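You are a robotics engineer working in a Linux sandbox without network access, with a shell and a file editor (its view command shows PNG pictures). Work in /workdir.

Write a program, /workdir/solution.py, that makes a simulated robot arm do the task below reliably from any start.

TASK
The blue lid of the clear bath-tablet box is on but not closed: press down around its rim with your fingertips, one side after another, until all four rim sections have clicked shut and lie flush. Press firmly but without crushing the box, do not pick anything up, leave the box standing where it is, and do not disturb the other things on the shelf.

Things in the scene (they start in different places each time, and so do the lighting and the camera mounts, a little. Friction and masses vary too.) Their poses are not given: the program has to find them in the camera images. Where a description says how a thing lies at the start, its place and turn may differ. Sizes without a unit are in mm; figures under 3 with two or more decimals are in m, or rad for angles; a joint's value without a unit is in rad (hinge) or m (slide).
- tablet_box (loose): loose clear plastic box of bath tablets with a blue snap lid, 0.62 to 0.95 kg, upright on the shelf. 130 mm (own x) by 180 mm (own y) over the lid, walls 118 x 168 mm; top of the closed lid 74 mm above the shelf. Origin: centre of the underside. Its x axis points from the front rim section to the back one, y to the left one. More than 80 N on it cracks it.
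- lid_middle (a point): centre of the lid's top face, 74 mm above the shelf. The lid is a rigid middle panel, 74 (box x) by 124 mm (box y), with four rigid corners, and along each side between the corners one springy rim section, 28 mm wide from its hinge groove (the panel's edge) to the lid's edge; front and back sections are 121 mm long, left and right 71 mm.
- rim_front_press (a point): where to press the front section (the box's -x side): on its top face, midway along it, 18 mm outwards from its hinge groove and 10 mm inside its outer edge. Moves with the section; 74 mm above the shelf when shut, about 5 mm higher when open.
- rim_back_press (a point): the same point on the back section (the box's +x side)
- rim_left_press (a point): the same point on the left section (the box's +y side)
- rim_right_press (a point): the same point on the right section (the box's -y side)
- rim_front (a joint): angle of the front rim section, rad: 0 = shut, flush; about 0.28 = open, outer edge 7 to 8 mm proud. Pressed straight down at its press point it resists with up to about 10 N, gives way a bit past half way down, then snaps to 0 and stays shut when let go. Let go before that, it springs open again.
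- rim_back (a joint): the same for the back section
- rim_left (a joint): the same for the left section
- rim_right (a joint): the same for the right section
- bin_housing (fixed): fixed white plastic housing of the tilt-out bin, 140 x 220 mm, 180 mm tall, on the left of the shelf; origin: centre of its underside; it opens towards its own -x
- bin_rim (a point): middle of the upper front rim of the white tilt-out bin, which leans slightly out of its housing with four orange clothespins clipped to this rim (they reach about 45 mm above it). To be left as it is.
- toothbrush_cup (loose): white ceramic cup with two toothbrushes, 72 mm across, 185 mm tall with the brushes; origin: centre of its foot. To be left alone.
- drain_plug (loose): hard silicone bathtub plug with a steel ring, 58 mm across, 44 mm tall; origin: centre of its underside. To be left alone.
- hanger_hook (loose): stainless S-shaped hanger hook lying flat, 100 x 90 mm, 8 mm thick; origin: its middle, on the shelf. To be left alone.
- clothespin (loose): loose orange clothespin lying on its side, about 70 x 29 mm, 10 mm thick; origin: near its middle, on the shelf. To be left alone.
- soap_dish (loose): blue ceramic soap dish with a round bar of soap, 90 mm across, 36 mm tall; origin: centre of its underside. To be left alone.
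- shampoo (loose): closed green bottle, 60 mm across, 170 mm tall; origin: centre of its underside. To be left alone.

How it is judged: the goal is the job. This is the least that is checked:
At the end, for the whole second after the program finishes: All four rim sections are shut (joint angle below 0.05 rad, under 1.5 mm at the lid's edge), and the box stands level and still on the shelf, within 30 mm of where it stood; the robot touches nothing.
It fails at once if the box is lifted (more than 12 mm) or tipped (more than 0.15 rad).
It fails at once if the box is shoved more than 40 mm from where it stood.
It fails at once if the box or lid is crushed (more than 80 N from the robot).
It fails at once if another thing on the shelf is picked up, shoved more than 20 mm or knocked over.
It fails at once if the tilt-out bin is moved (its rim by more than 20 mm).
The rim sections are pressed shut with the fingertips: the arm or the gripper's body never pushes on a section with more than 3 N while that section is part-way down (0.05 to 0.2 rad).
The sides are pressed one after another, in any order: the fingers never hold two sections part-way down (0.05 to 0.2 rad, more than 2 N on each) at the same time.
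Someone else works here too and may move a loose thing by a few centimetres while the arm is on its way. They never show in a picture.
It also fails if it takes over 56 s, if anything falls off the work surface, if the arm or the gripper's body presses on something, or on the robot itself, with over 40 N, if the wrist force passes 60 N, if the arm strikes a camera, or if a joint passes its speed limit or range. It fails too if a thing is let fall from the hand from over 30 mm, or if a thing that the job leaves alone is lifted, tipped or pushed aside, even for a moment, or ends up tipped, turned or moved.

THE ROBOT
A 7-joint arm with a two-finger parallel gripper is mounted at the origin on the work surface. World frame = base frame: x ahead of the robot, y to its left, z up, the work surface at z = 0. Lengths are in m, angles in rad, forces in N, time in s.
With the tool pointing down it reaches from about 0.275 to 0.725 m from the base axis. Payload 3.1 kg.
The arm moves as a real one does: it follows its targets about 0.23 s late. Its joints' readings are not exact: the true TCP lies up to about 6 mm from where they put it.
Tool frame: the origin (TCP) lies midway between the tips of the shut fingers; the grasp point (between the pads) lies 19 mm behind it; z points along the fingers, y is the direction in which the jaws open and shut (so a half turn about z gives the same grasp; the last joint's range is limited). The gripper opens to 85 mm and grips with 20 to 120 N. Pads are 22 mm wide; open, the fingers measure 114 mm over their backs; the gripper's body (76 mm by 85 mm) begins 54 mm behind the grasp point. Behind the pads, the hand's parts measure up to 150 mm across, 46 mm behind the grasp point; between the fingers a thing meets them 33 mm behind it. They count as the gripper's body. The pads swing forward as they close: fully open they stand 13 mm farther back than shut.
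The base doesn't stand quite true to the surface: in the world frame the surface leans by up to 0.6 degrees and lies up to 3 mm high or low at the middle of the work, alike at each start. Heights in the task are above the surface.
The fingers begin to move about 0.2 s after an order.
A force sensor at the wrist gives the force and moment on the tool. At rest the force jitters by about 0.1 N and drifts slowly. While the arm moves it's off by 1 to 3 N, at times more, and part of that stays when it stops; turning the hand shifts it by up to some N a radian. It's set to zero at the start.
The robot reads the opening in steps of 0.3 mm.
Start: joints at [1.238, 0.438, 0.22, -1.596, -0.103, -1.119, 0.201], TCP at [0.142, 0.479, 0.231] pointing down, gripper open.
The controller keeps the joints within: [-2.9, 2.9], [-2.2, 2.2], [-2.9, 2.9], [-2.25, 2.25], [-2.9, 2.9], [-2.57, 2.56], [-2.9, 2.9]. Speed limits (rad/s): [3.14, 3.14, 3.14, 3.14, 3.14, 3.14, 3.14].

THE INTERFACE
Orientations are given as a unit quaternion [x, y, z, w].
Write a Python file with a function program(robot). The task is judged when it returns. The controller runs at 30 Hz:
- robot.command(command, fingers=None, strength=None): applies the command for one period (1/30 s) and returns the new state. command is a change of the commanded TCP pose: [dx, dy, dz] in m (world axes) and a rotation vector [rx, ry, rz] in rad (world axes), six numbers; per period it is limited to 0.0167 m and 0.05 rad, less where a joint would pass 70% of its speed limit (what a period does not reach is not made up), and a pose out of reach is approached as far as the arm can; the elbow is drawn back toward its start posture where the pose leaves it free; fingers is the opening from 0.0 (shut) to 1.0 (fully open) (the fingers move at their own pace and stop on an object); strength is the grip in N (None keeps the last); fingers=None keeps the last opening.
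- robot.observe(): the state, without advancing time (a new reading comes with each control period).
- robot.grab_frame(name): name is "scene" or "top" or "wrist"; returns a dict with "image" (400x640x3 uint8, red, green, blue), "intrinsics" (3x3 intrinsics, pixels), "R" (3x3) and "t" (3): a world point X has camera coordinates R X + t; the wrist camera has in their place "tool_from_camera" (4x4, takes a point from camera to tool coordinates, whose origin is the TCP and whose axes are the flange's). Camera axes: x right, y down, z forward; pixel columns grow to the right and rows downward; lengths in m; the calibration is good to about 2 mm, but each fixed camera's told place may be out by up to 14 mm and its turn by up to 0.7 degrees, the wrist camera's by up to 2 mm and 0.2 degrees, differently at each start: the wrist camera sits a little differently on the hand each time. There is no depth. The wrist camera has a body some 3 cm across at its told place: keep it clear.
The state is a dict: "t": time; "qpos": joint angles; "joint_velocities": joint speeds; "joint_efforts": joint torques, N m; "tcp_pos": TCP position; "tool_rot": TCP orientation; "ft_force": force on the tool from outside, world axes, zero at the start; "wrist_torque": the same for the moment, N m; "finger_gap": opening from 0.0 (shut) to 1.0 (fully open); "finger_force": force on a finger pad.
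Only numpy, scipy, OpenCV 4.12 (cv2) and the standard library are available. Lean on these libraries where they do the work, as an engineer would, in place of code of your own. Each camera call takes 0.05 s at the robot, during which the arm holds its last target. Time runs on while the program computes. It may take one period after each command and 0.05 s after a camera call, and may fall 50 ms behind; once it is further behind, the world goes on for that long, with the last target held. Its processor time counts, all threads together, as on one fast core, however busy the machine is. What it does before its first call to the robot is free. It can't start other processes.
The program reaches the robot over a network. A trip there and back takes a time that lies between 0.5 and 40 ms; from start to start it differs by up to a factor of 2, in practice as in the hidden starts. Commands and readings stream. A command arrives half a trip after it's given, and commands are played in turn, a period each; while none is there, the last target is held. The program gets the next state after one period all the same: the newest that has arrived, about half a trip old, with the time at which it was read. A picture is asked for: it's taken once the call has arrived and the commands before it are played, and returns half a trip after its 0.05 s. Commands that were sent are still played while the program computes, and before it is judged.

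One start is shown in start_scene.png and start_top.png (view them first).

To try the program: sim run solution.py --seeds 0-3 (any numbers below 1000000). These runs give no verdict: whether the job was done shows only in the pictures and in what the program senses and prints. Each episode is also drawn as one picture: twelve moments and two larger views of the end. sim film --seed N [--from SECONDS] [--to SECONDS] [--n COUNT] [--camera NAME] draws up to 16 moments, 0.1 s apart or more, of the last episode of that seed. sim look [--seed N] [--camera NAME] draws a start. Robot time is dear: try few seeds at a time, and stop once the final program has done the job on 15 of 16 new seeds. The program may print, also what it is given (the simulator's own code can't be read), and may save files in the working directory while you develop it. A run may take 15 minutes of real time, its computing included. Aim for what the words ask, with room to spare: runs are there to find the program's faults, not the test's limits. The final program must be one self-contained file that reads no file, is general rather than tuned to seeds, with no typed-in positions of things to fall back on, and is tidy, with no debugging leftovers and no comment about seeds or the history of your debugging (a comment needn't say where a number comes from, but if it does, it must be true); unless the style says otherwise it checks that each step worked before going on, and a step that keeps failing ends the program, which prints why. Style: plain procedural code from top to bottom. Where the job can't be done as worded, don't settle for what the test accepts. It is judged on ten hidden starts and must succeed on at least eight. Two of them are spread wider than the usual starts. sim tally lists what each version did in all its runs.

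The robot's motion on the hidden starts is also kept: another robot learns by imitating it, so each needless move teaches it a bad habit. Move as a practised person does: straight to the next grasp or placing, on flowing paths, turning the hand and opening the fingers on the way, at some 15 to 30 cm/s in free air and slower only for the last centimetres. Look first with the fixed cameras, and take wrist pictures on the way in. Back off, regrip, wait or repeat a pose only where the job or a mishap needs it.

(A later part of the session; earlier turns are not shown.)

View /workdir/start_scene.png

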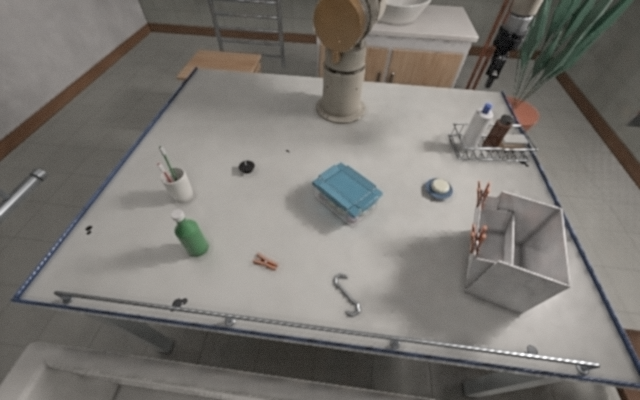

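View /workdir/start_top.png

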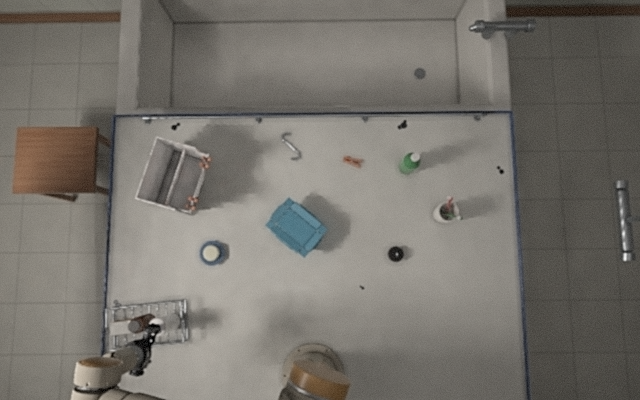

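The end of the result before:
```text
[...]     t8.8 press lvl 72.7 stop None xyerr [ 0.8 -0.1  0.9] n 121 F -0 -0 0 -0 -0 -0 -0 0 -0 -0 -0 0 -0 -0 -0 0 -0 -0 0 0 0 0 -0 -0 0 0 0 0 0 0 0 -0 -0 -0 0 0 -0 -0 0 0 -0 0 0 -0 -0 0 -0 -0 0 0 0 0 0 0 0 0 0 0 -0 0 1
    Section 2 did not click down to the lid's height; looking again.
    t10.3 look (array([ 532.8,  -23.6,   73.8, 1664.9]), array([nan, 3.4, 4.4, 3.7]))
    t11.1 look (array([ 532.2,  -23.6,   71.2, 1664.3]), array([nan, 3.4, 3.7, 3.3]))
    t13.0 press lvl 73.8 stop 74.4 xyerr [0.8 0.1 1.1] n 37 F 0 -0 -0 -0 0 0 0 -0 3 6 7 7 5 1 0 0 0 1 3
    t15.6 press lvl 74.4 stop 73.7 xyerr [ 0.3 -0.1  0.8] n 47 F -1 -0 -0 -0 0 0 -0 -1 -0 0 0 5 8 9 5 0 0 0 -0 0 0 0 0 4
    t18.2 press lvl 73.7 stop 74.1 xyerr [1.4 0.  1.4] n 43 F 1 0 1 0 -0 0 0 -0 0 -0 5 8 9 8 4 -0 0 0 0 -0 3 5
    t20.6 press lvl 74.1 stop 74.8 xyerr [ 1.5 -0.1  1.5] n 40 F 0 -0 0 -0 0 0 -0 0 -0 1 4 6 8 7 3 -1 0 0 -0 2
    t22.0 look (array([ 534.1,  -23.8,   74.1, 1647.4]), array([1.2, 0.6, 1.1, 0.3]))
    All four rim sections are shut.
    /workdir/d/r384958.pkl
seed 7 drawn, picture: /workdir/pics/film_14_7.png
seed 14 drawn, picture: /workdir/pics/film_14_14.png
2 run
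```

```bash
cd /workdir; sim run solution.py --seeds 1000-1007
```

```text
seed 1000: ran (16.19 s, 0.12 s of it while the program computed)
  peaks (forces smoothed over 0.04 s; joint_speed as a share of its limit): {'wrist_N': 13.23, 'joint_speed': 0.22}
  printed:
    All four rim sections are shut.
seed 1001: ran (17.67 s, 0.08 s of it while the program computed)
  peaks (forces smoothed over 0.04 s; joint_speed as a share of its limit): {'wrist_N': 10.96, 'joint_speed': 0.37}
  printed:
    All four rim sections are shut.
seed 1002: ran (16.56 s, 0.06 s of it while the program computed)
  peaks (forces smoothed over 0.04 s; joint_speed as a share of its limit): {'wrist_N': 20.1, 'joint_speed': 0.26}
  printed:
    All four rim sections are shut.
seed 1003: ran (16.97 s, 0.07 s of it while the program computed)
  peaks (forces smoothed over 0.04 s; joint_speed as a share of its limit): {'wrist_N': 10.08, 'joint_speed': 0.34}
  printed:
    All four rim sections are shut.
seed 1004: ran (16.48 s)
  peaks (forces smoothed over 0.04 s; joint_speed as a share of its limit): {'wrist_N': 16.46, 'joint_speed': 0.22}
  printed:
    All four rim sections are shut.
seed 1005: ran (16.25 s)
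  peaks (forces smoothed over 0.04 s; joint_speed as a share of its limit): {'wrist_N': 10.15, 'joint_speed': 0.34}
  printed:
    All four rim sections are shut.
seed 1006: ran (16.01 s)
  peaks (forces smoothed over 0.04 s; joint_speed as a share of its limit): {'wrist_N': 20.58, 'joint_speed': 0.4}
  printed:
    All four rim sections are shut.
seed 1007: ran (16.44 s)
  peaks (forces smoothed over 0.04 s; joint_speed as a share of its limit): {'wrist_N': 17.55, 'joint_speed': 0.27}
  printed:
    All four rim sections are shut.
seed 1000 drawn, picture: /workdir/pics/film_22_1000.png
seed 1001 drawn, picture: /workdir/pics/film_22_1001.png
seed 1002 drawn, picture: /workdir/pics/film_22_1002.png
seed 1003 drawn, picture: /workdir/pics/film_22_1003.png
seed 1004 drawn, picture: /workdir/pics/film_22_1004.png
seed 1005 drawn, picture: /workdir/pics/film_22_1005.png
seed 1006 drawn, picture: /workdir/pics/film_22_1006.png
seed 1007 drawn, picture: /workdir/pics/film_22_1007.png
8 run
```

```bash
cd /workdir; sim run solution.py --seeds 1008-1015 | grep -v drawn; python3 - <<'E'
import cv2,numpy as np,glob
for name,rng in (('m.png',range(1000,1008)),('m2.png',range(1008,1016))):
    T=[]
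    for s in rng:
        im=cv2.imread(glob.glob('pics/film_*_%d.png'%s)[0])
        a=im[:225,:300];b=im[450:675,900:1200]
        d=np.dstack([cv2.cvtColor(b,6),cv2.cvtColor(b,6),cv2.cvtColor(a,6)])
        t=np.hstack([cv2.resize(d,(533,400),interpolation=2),cv2.resize(im[675:,90:540],(400,400))])
        cv2.putText(t,str(s),(10,390),0,.8,(0,255,255),2);T.append(t)
    cv2.imwrite(name,np.vstack([np.hstack(T[i:i+2]) for i in range(0,8,2)]))
E
```

View /workdir/m.png

View /workdir/m2.png

```text
seed 1008: ran (15.93 s)
  peaks (forces smoothed over 0.04 s; joint_speed as a share of its limit): {'wrist_N': 12.03, 'joint_speed': 0.25}
  printed:
    All four rim sections are shut.
seed 1009: ran (16.21 s)
  peaks (forces smoothed over 0.04 s; joint_speed as a share of its limit): {'wrist_N': 18.49, 'joint_speed': 0.22}
  printed:
    All four rim sections are shut.
seed 1010: ran (15.73 s)
  peaks (forces smoothed over 0.04 s; joint_speed as a share of its limit): {'wrist_N': 16.55, 'joint_speed': 0.26}
  printed:
    All four rim sections are shut.
seed 1011: ran (16.59 s)
  peaks (forces smoothed over 0.04 s; joint_speed as a share of its limit): {'wrist_N': 21.22, 'joint_speed': 0.28}
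  printed:
    All four rim sections are shut.
seed 1012: ran (16.24 s)
  peaks (forces smoothed over 0.04 s; joint_speed as a share of its limit): {'wrist_N': 15.49, 'joint_speed': 0.22}
  printed:
    All four rim sections are shut.
seed 1013: ran (16.47 s)
  peaks (forces smoothed over 0.04 s; joint_speed as a share of its limit): {'wrist_N': 17.76, 'joint_speed': 0.22}
  printed:
    All four rim sections are shut.
seed 1014: ran (16.43 s)
  peaks (forces smoothed over 0.04 s; joint_speed as a share of its limit): {'wrist_N': 20.26, 'joint_speed': 0.25}
  printed:
    All four rim sections are shut.
seed 1015: ran (16.35 s)
  peaks (forces smoothed over 0.04 s; joint_speed as a share of its limit): {'wrist_N': 11.48, 'joint_speed': 0.25}
  printed:
    All four rim sections are shut.
8 run
```

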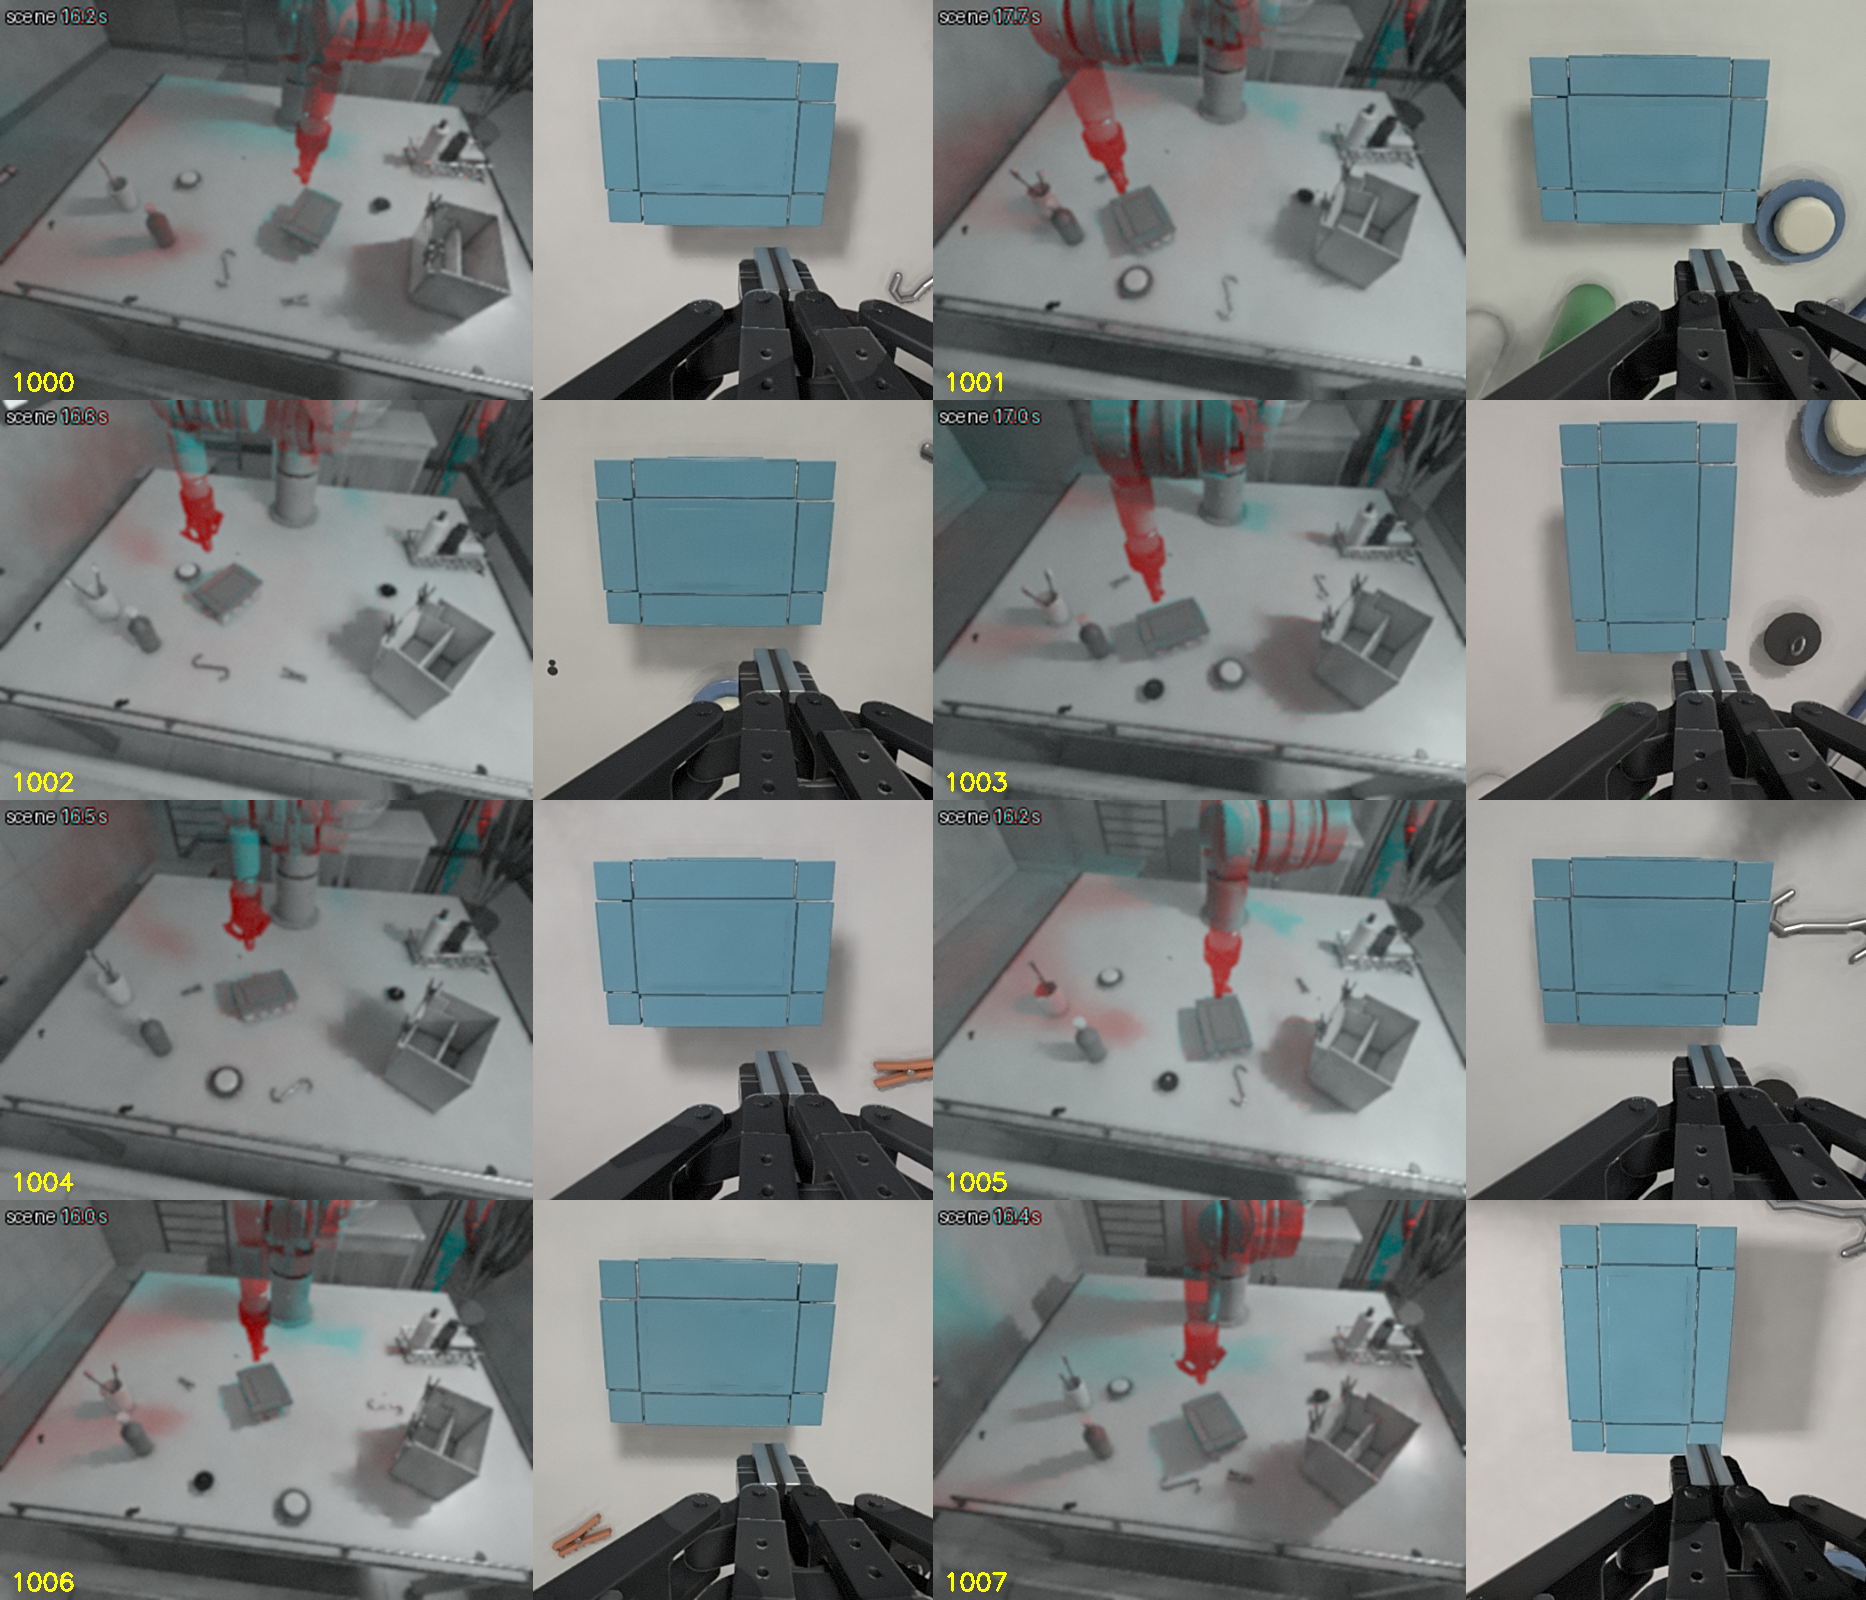

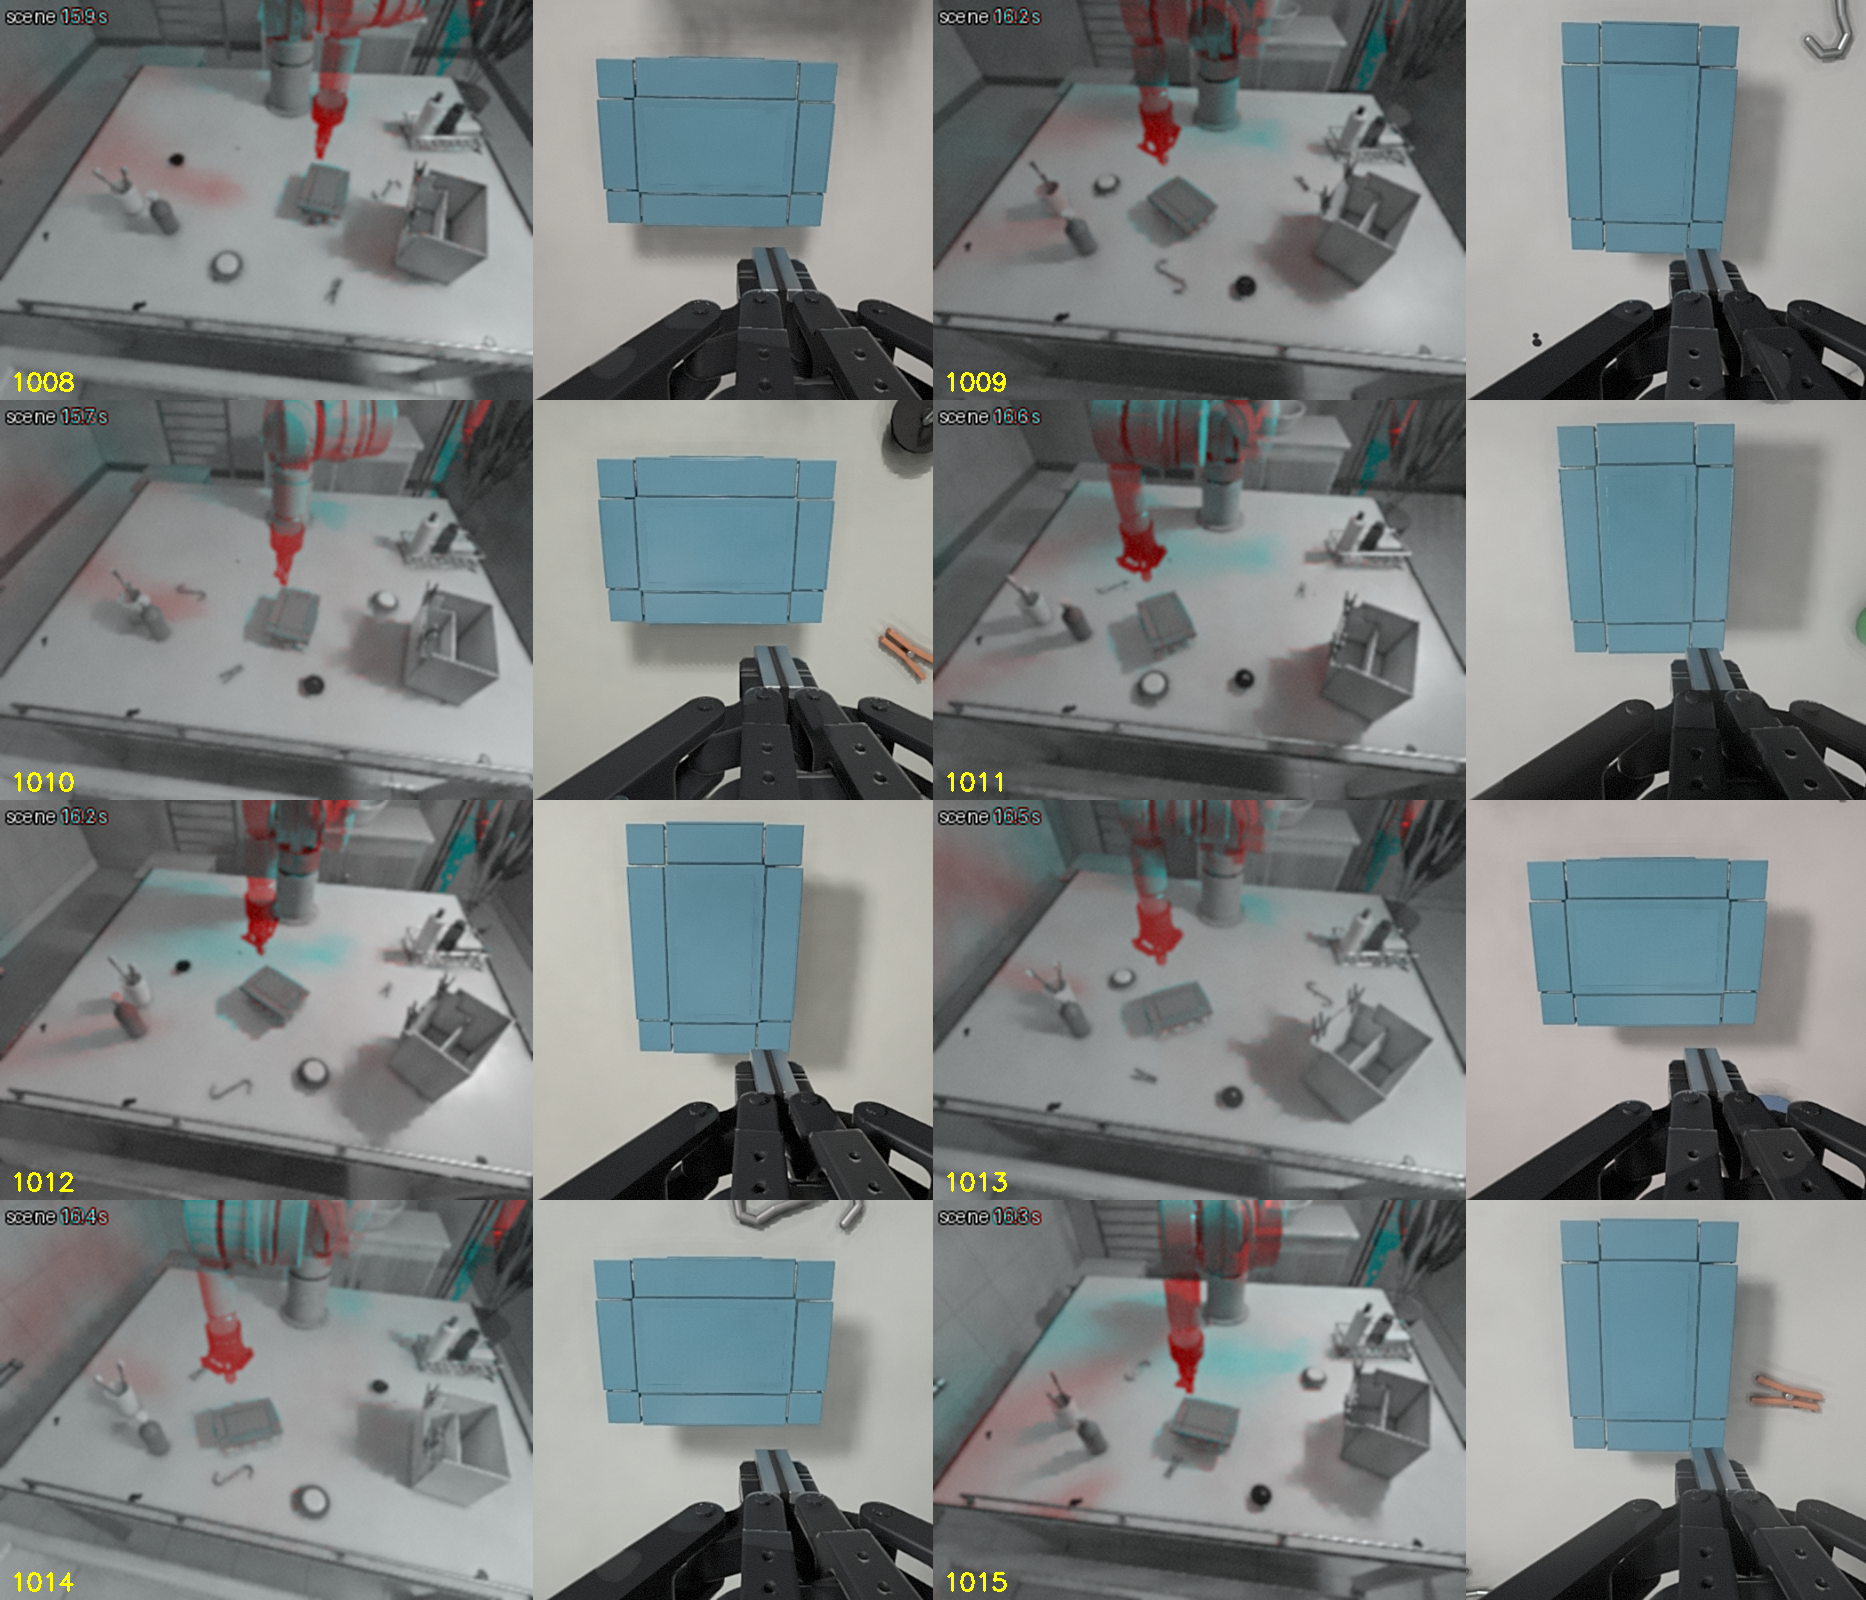

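```bash
cd /workdir; rm -rf dev.py dev2.py wrap.py inj.py an?.py ex.py probe.py m.png m2.png d __pycache__; cat solution.py; sim tally
```

```text
"""Press the four rim sections of the tablet box's lid shut, one after another.

The top camera finds the lid, the wrist camera refines its pose on the way in, the
wrist force tells when a section has clicked and lies flush, and a last wrist picture
confirms it.  A hand pose is [x, y, z, heading] with the tool pointing down; a lid pose
is [x, y, z, yaw] of the middle of its top face.
"""
import cv2
import numpy as np
from scipy.interpolate import BPoly
from scipy.optimize import least_squares
from scipy.spatial.transform import Rotation

DT = 1 / 30
UP = np.array([0.0, 0.0, 1.0, 0.0])

# The lid.  It looks the same after a half turn, so sections go by number:
# section k lies k quarter turns from the lid's x axis.
LID_HEIGHT = 0.074
LID_HALF = np.array([0.065, 0.090])
PANEL_HALF = np.array([0.037, 0.062])
CORNER_INSET = 0.0015       # the corners end a little short of the sections' edges
PRESS_FROM_GROOVE = 0.017
OPEN_BULGE = 0.0022         # an open section stands out of the lid's outline by more

# The hand seen from above, as discs (tool x, tool y, radius): body, knuckles, camera.
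HAND_DISCS = np.array([[0, 0, 0.043], [0, 0.048, 0.02], [0, -0.048, 0.02], [0.073, -0.022, 0.02]])
BOTTLE_RADIUS = 0.03
AMPLE_CLEARANCE = 0.07
LAST_JOINT_RANGE = 2.5

# Heights of the fingertips above the lid.
VIEW_HEIGHT = 0.14
CHECK_HEIGHT = 0.05
PRESS_HEIGHT = 0.012
MISS_DEPTH = 0.008

PRESS_SPEED = 0.014
SEAT_SPEED = 0.003
CLICK_FORCE = 3.5           # an open section resists with more than this before it gives
SEAT_FORCE = 3.0            # felt again after the click: the section lies flush
SOLID_FORCE = 18.0          # more than an open section bears
MAX_ROUNDS = 4


# ---------------------------------------------------------------- geometry

def direction(angle):
    return np.array([np.cos(angle), np.sin(angle)])


def turned(points, angle):
    c, s = direction(angle)
    return points @ np.array([[c, s], [-s, c]])


def wrapped(angle):
    return (angle + np.pi) % (2 * np.pi) - np.pi


def hand_pose(state):
    x_axis = Rotation.from_quat(state["tool_rot"]).apply([1, 0, 0])
    return np.r_[state["tcp_pos"], np.arctan2(x_axis[1], x_axis[0])]


def press_point(lid, section):
    reach = PANEL_HALF[section % 2] + PRESS_FROM_GROOVE
    return lid[:2] + reach * direction(lid[3] + section * np.pi / 2)


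def above_section(lid, section, height, heading):
    return np.r_[press_point(lid, section), lid[2] + height, heading]


def view_pose(lid, heading):
    """The hand pose from which the wrist camera sees all four sections past the fingers."""
    return np.r_[lid[:2] - turned(np.array([0.03, 0.025]), heading), lid[2] + VIEW_HEIGHT, heading]


def choose_heading(lid, bottle, state):
    """Square to the lid, clear of the bottle, and otherwise with the least turning."""
    x, y, _, present = hand_pose(state)
    # The heading that the hand would have over the lid with its last joint at zero.
    neutral = present + state["qpos"][6] + np.arctan2(lid[1], lid[0]) - np.arctan2(y, x)
    points = np.array([press_point(lid, k) for k in range(4)])
    scored = []
    for k in range(4):
        turn = wrapped(lid[3] + k * np.pi / 2 - neutral)
        if abs(turn) > LAST_JOINT_RANGE:
            continue
        heading = neutral + turn
        clearance = AMPLE_CLEARANCE
        if bottle is not None:
            discs = points[:, None] + turned(HAND_DISCS[:, :2] * [1, -1], heading)
            gaps = np.linalg.norm(discs - bottle, axis=2) - HAND_DISCS[:, 2] - BOTTLE_RADIUS
            clearance = min(clearance, gaps.min())
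        scored.append((clearance - 0.005 * abs(heading - present), heading))
    return max(scored)[1]


# ---------------------------------------------------------------- vision

def rays(pixels, intrinsics, world_from_camera):
    return np.c_[pixels, np.ones(len(pixels))] @ (world_from_camera @ np.linalg.inv(intrinsics)).T


def on_level(origin, directions, height):
    return origin[:2] + directions[:, :2] * (height - origin[2]) / directions[:, 2:]


def balanced_hsv(image):
    """HSV of the picture, with the light's tint taken out: most of what is seen is grey."""
    sample = image[::8, ::8].reshape(-1, 3) + 1.0
    tint = np.median(sample / sample.mean(axis=1, keepdims=True), axis=0)
    return cv2.cvtColor(cv2.transform(cv2.GaussianBlur(image, (3, 3), 0), np.diag(1 / tint)),
                        cv2.COLOR_RGB2HSV)


def outlines(mask):
    return [c[:, 0] for c in cv2.findContours(mask, cv2.RETR_EXTERNAL, cv2.CHAIN_APPROX_NONE)[0]]


def lid_mask(hsv):
    """Pixels of the prevailing blue, which is the lid's; the soap dish has another hue."""
    hues = hsv[::2, ::2, 0][cv2.inRange(hsv[::2, ::2], (88, 65, 60), (112, 255, 255)) > 0]
    hue = int(np.median(hues)) if len(hues) else 100
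    mask = cv2.inRange(hsv, (hue - 10, 45, 35), (hue + 4, 255, 255))
    mask = cv2.morphologyEx(mask, cv2.MORPH_CLOSE, np.ones((3, 3), np.uint8))
    return cv2.morphologyEx(mask, cv2.MORPH_OPEN, np.ones((5, 5), np.uint8))


def in_lid_frame(lid, origin, directions):
    return turned(on_level(origin, directions, lid[2]) - lid[:2], -lid[3])


def outside_lid(points):
    """How far points, given in the lid's frame, lie outside its edge."""
    return (np.abs(points) - LID_HALF).max(axis=1)


def fit_outline(guess, origin, directions, scale):
    """The lid pose near the guess, at the same height, whose edge the rays best meet."""
    def pose(p):
        return np.r_[p[:2], guess[2], p[2]]
    fit = least_squares(lambda p: outside_lid(in_lid_frame(pose(p), origin, directions)),
                        guess[[0, 1, 3]], loss="cauchy", f_scale=scale, x_scale=[1, 1, 10], max_nfev=15)
    return pose(fit.x)


def survey(robot):
    """The lid's pose and the shampoo bottle's place from the top camera; None where not seen."""
    frame = robot.grab_frame("top")
    origin = -frame["R"].T @ frame["t"]
    hsv = balanced_hsv(frame["image"])

    def shapes(mask):
        for outline in outlines(mask):
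            directions = rays(outline, frame["intrinsics"], frame["R"].T)
            points = on_level(origin, directions, LID_HEIGHT).astype(np.float32)
            yield cv2.contourArea(points), points, directions

    lid, best = None, 0.01
    for area, points, directions in shapes(lid_mask(hsv)):
        if not 0.6 < area / (4 * LID_HALF.prod()) < 1.7:
            continue
        for yaw in np.arange(4) * np.pi / 4:
            pose = fit_outline(np.r_[points.mean(axis=0), LID_HEIGHT, yaw], origin, directions, 0.004)
            misfit = np.abs(outside_lid(in_lid_frame(pose, origin, directions))).mean()
            if misfit < best:
                lid, best = pose, misfit
    if lid is None:
        return None, None

    green = cv2.inRange(hsv, (50, 30, 25), (84, 255, 255))
    places = [points.mean(axis=0) for area, points, _ in shapes(green) if area > 0.0012]
    return lid, min(places, key=lambda p: np.linalg.norm(p - lid[:2]), default=None)


def hidden_by_hand(frame):
    """Mask of the wrist picture's border and of the part that the shut hand covers."""
    def pixels(tool_points):
        mount = frame["tool_from_camera"]
        p = (np.array(tool_points) - mount[:3, 3]) @ mount[:3, :3] @ frame["intrinsics"].T
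        return np.int32(p[:, :2] / p[:, 2:])

    mask = np.full(frame["image"].shape[:2], 255, np.uint8)
    mask[4:pixels([[0.018, 0, -0.045]])[0, 1], 4:-4] = 0
    fingers = [[x, y, z] for x in (-0.015, 0.015) for y in (-0.019, 0.019) for z in (0.002, -0.045)]
    return cv2.fillConvexPoly(mask, cv2.convexHull(pixels(fingers)), 255)


def look(robot, guess):
    """Measure the lid with the wrist camera.

    Returns its pose (None if the picture does not show the lid well enough) and how far
    each section stands out of the lid's outline (nan where that cannot be seen).
    """
    bulges = np.full(4, np.nan)
    before = robot.observe()
    frame = robot.grab_frame("wrist")
    after = robot.observe()
    tool = Rotation.from_quat([before["tool_rot"], after["tool_rot"]]).mean().as_matrix()
    mount = frame["tool_from_camera"]
    origin = (before["tcp_pos"] + after["tcp_pos"]) / 2 + tool @ mount[:3, 3]

    hidden = hidden_by_hand(frame)
    pieces = [o for o in outlines(lid_mask(balanced_hsv(frame["image"]))) if cv2.contourArea(o) > 5000]
    if not pieces:
        return None, bulges
    outline = max(pieces, key=cv2.contourArea)
    outline = outline[hidden[outline[:, 1], outline[:, 0]] == 0][::2]
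    if len(outline) < 100:
        return None, bulges
    directions = rays(outline, frame["intrinsics"], tool @ mount[:3, :3])
    lid = fit_outline(guess, origin, directions[::3], 0.015)
    lid = fit_outline(lid, origin, directions[::3], 0.003)

    # The corners are rigid, so they alone give the exact pose, height included.
    for _ in range(2):
        points = in_lid_frame(lid, origin, directions)
        corners = directions[(np.abs(points) > PANEL_HALF + 0.005).all(axis=1)
                             & (np.abs(outside_lid(points)) < 0.005)]
        if len(corners) < 30:
            return None, bulges
        lid = least_squares(
            lambda p, start: np.r_[outside_lid(in_lid_frame(p, origin, corners)) + CORNER_INSET,
                                   0.1 * (p - start)[:3]],
            lid, args=(lid,), loss="cauchy", f_scale=0.0007, x_scale=[1, 1, 3, 10], max_nfev=15).x

    points = in_lid_frame(lid, origin, directions)
    if np.mean(np.abs(outside_lid(points)) < 0.008) < 0.6 or abs(lid[2] - LID_HEIGHT) > 0.02:
        return None, bulges
    for k in range(4):
        across, along = turned(points, -k * np.pi / 2).T
        out = across - LID_HALF[k % 2]
        on_section = (np.abs(along) < PANEL_HALF[1 - k % 2] - 0.005) & (np.abs(out) < 0.012)
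        if on_section.sum() >= 8:
            bulges[k] = np.percentile(out[on_section], 70)
    return lid, bulges


# ---------------------------------------------------------------- motion
# `arm` holds the commanded hand pose and its velocity.

def step(robot, arm, pose):
    change = pose - arm["pose"]
    arm["pose"], arm["velocity"] = pose, change / DT
    return robot.command([*change[:3], 0.0, 0.0, change[3]], fingers=0.0)


def follow(robot, arm, controls, periods):
    """Command the Bezier curve with these control poses."""
    curve = BPoly(np.array(controls)[:, None], [0, periods])
    for pose in curve(np.arange(1, periods + 1)):
        step(robot, arm, pose)


def glide(robot, arm, goal, end_velocity, seconds):
    """Go to the goal, blending the present velocity into the one wanted there."""
    periods = int(np.ceil(seconds / DT))
    lead = periods * DT / 3
    start = arm["pose"]
    follow(robot, arm, [start, start + arm["velocity"] * lead, goal - end_velocity * lead, goal], periods)


def lift_over(robot, arm, goal, end_velocity, rise, seconds):
    """Leave the lid straight upwards and curve over to the goal."""
    glide(robot, arm, arm["pose"] + 0.008 * UP, 0.07 * UP, 0.2)
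    periods = int(np.ceil(seconds / DT))
    lead = periods * DT / 5
    start = arm["pose"]
    crest = goal - 2 * end_velocity * lead
    crest[2] = max(crest[2], start[2] + rise)
    follow(robot, arm, [start, start + arm["velocity"] * lead, start + rise * UP,
                        crest, goal - end_velocity * lead, goal], periods)


def distance_to(arm, goal):
    return np.linalg.norm(goal[:3] - arm["pose"][:3])


def come_to_rest(robot, arm):
    for _ in range(20):
        if np.abs(step(robot, arm, arm["pose"])["joint_velocities"]).max() < 0.05:
            break


def press(robot, arm, level):
    """Press straight down on a section whose flush height should be `level`.

    Returns the height at which it came to rest after its click, or None if it did not.
    """
    state = robot.observe()
    in_air = [state["ft_force"][2]]
    peak, clicked = 0.0, False
    while state["tcp_pos"][2] > level - MISS_DEPTH and arm["pose"][2] > level - 2 * MISS_DEPTH:
        speed = SEAT_SPEED if clicked or arm["pose"][2] < level + 0.001 else PRESS_SPEED
        state = step(robot, arm, arm["pose"] - speed * DT * UP)
        if state["tcp_pos"][2] > level + PRESS_HEIGHT:
            in_air.append(state["ft_force"][2])
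        force = state["ft_force"][2] - np.median(in_air[-5:])
        if clicked and force > SEAT_FORCE:
            return state["tcp_pos"][2]
        if force > SOLID_FORCE:
            break
        peak = max(peak, force)
        clicked = clicked or (peak > CLICK_FORCE and force < 0.3 * peak)
    return None


# ---------------------------------------------------------------- the job

def program(robot):
    state = robot.observe()
    start = hand_pose(state)
    arm = {"pose": start, "velocity": np.zeros(4)}

    # Find the lid and plan the way round it, beginning where the wrist camera looks across it.
    for _ in range(3):
        lid, bottle = survey(robot)
        if lid is not None:
            break
    else:
        print("Stopping: the top camera does not show the blue lid.")
        return
    heading = choose_heading(lid, bottle, state)
    first = int(round((heading + np.pi - lid[3]) / (np.pi / 2)))
    order = [(first - k) % 4 for k in range(4)]
    to_press, felt_shut = order, set()

    # Swing over to the box, shutting the fingers, and look at the lid in passing.
    way = lid[:2] - start[:2]
    over = lid[:2] - 0.04 * direction(heading) - 0.02 * way / np.linalg.norm(way)
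    goal = np.r_[over, lid[2] + VIEW_HEIGHT, heading]
    onward = above_section(lid, order[0], CHECK_HEIGHT, heading) - goal
    seconds = max(np.linalg.norm(way) / 0.215, abs(heading - start[3]) / 0.7)
    glide(robot, arm, goal, 0.1 * onward / np.linalg.norm(onward), seconds)
    seen, _ = look(robot, lid)

    for _ in range(MAX_ROUNDS):
        if seen is None:
            glide(robot, arm, view_pose(lid, heading) + 0.07 * UP, np.zeros(4), 0.8)
            come_to_rest(robot, arm)
            seen, _ = look(robot, lid)
        if seen is None:
            print("Stopping: the wrist camera does not show the lid.")
            return
        lid = seen

        # Come down over the first section and look again, in case the box has been moved.
        goal = above_section(lid, to_press[0], CHECK_HEIGHT, heading)
        glide(robot, arm, goal, -0.08 * UP, distance_to(arm, goal) / 0.13)
        seen, _ = look(robot, lid)
        if seen is None:
            continue
        if np.linalg.norm(seen[:2] - lid[:2]) > 0.004:
            lid = seen

        # Press the sections in turn, hopping from each to the next.
        for section in to_press:
            goal = above_section(lid, section, PRESS_HEIGHT, heading)
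            if section == to_press[0]:
                glide(robot, arm, goal, -PRESS_SPEED * UP, distance_to(arm, goal) / 0.06)
            else:
                lift_over(robot, arm, goal, -PRESS_SPEED * UP, 0.025, distance_to(arm, goal) / 0.11)
            stop = press(robot, arm, lid[2])
            if stop is None or abs(stop - lid[2]) > 0.005:
                print(f"Section {section} did not click down to the lid's height; looking again.")
                break
            felt_shut.add(section)
            lid[2] = stop

        # Withdraw and check that every section lies flush; where one is hidden, touch decides.
        lift_over(robot, arm, view_pose(lid, heading), np.zeros(4), 0.05, 1.0)
        come_to_rest(robot, arm)
        seen, bulges = look(robot, lid)
        to_press = [k for k in order
                    if (k not in felt_shut if np.isnan(bulges[k]) else bulges[k] > OPEN_BULGE)]
        if not to_press:
            print("All four rim sections are shut.")
            return
    print(f"Stopping: sections {to_press} are still not shut after {MAX_ROUNDS} rounds.")
version 1, probe.py: 2 runs, on seeds 0-1; peak wrist force 0 N, highest fall 0 mm, largest shift of a thing to be left alone 0 mm
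version 2, ex.py: 1 runs, on seeds 0; peak wrist force 54 N, highest fall 0 mm, largest shift of a thing to be left alone 0 mm
version 3, dev.py: 3 runs, on seeds 1,3,22; peak wrist force 24 N, highest fall 0 mm, largest shift of a thing to be left alone 1 mm
version 4, dev.py: 6 runs, on seeds 3,19,23,25,27,30; peak wrist force 27 N, highest fall 0 mm, largest shift of a thing to be left alone 2 mm
version 5, dev2.py: 2 runs, on seeds 7,14; peak wrist force 29 N, highest fall 0 mm, largest shift of a thing to be left alone 2 mm
version 6, solution.py as it stands: 16 runs, on seeds 1000-1015; peak wrist force 21 N, highest fall 0 mm, largest shift of a thing to be left alone 2 mm
```

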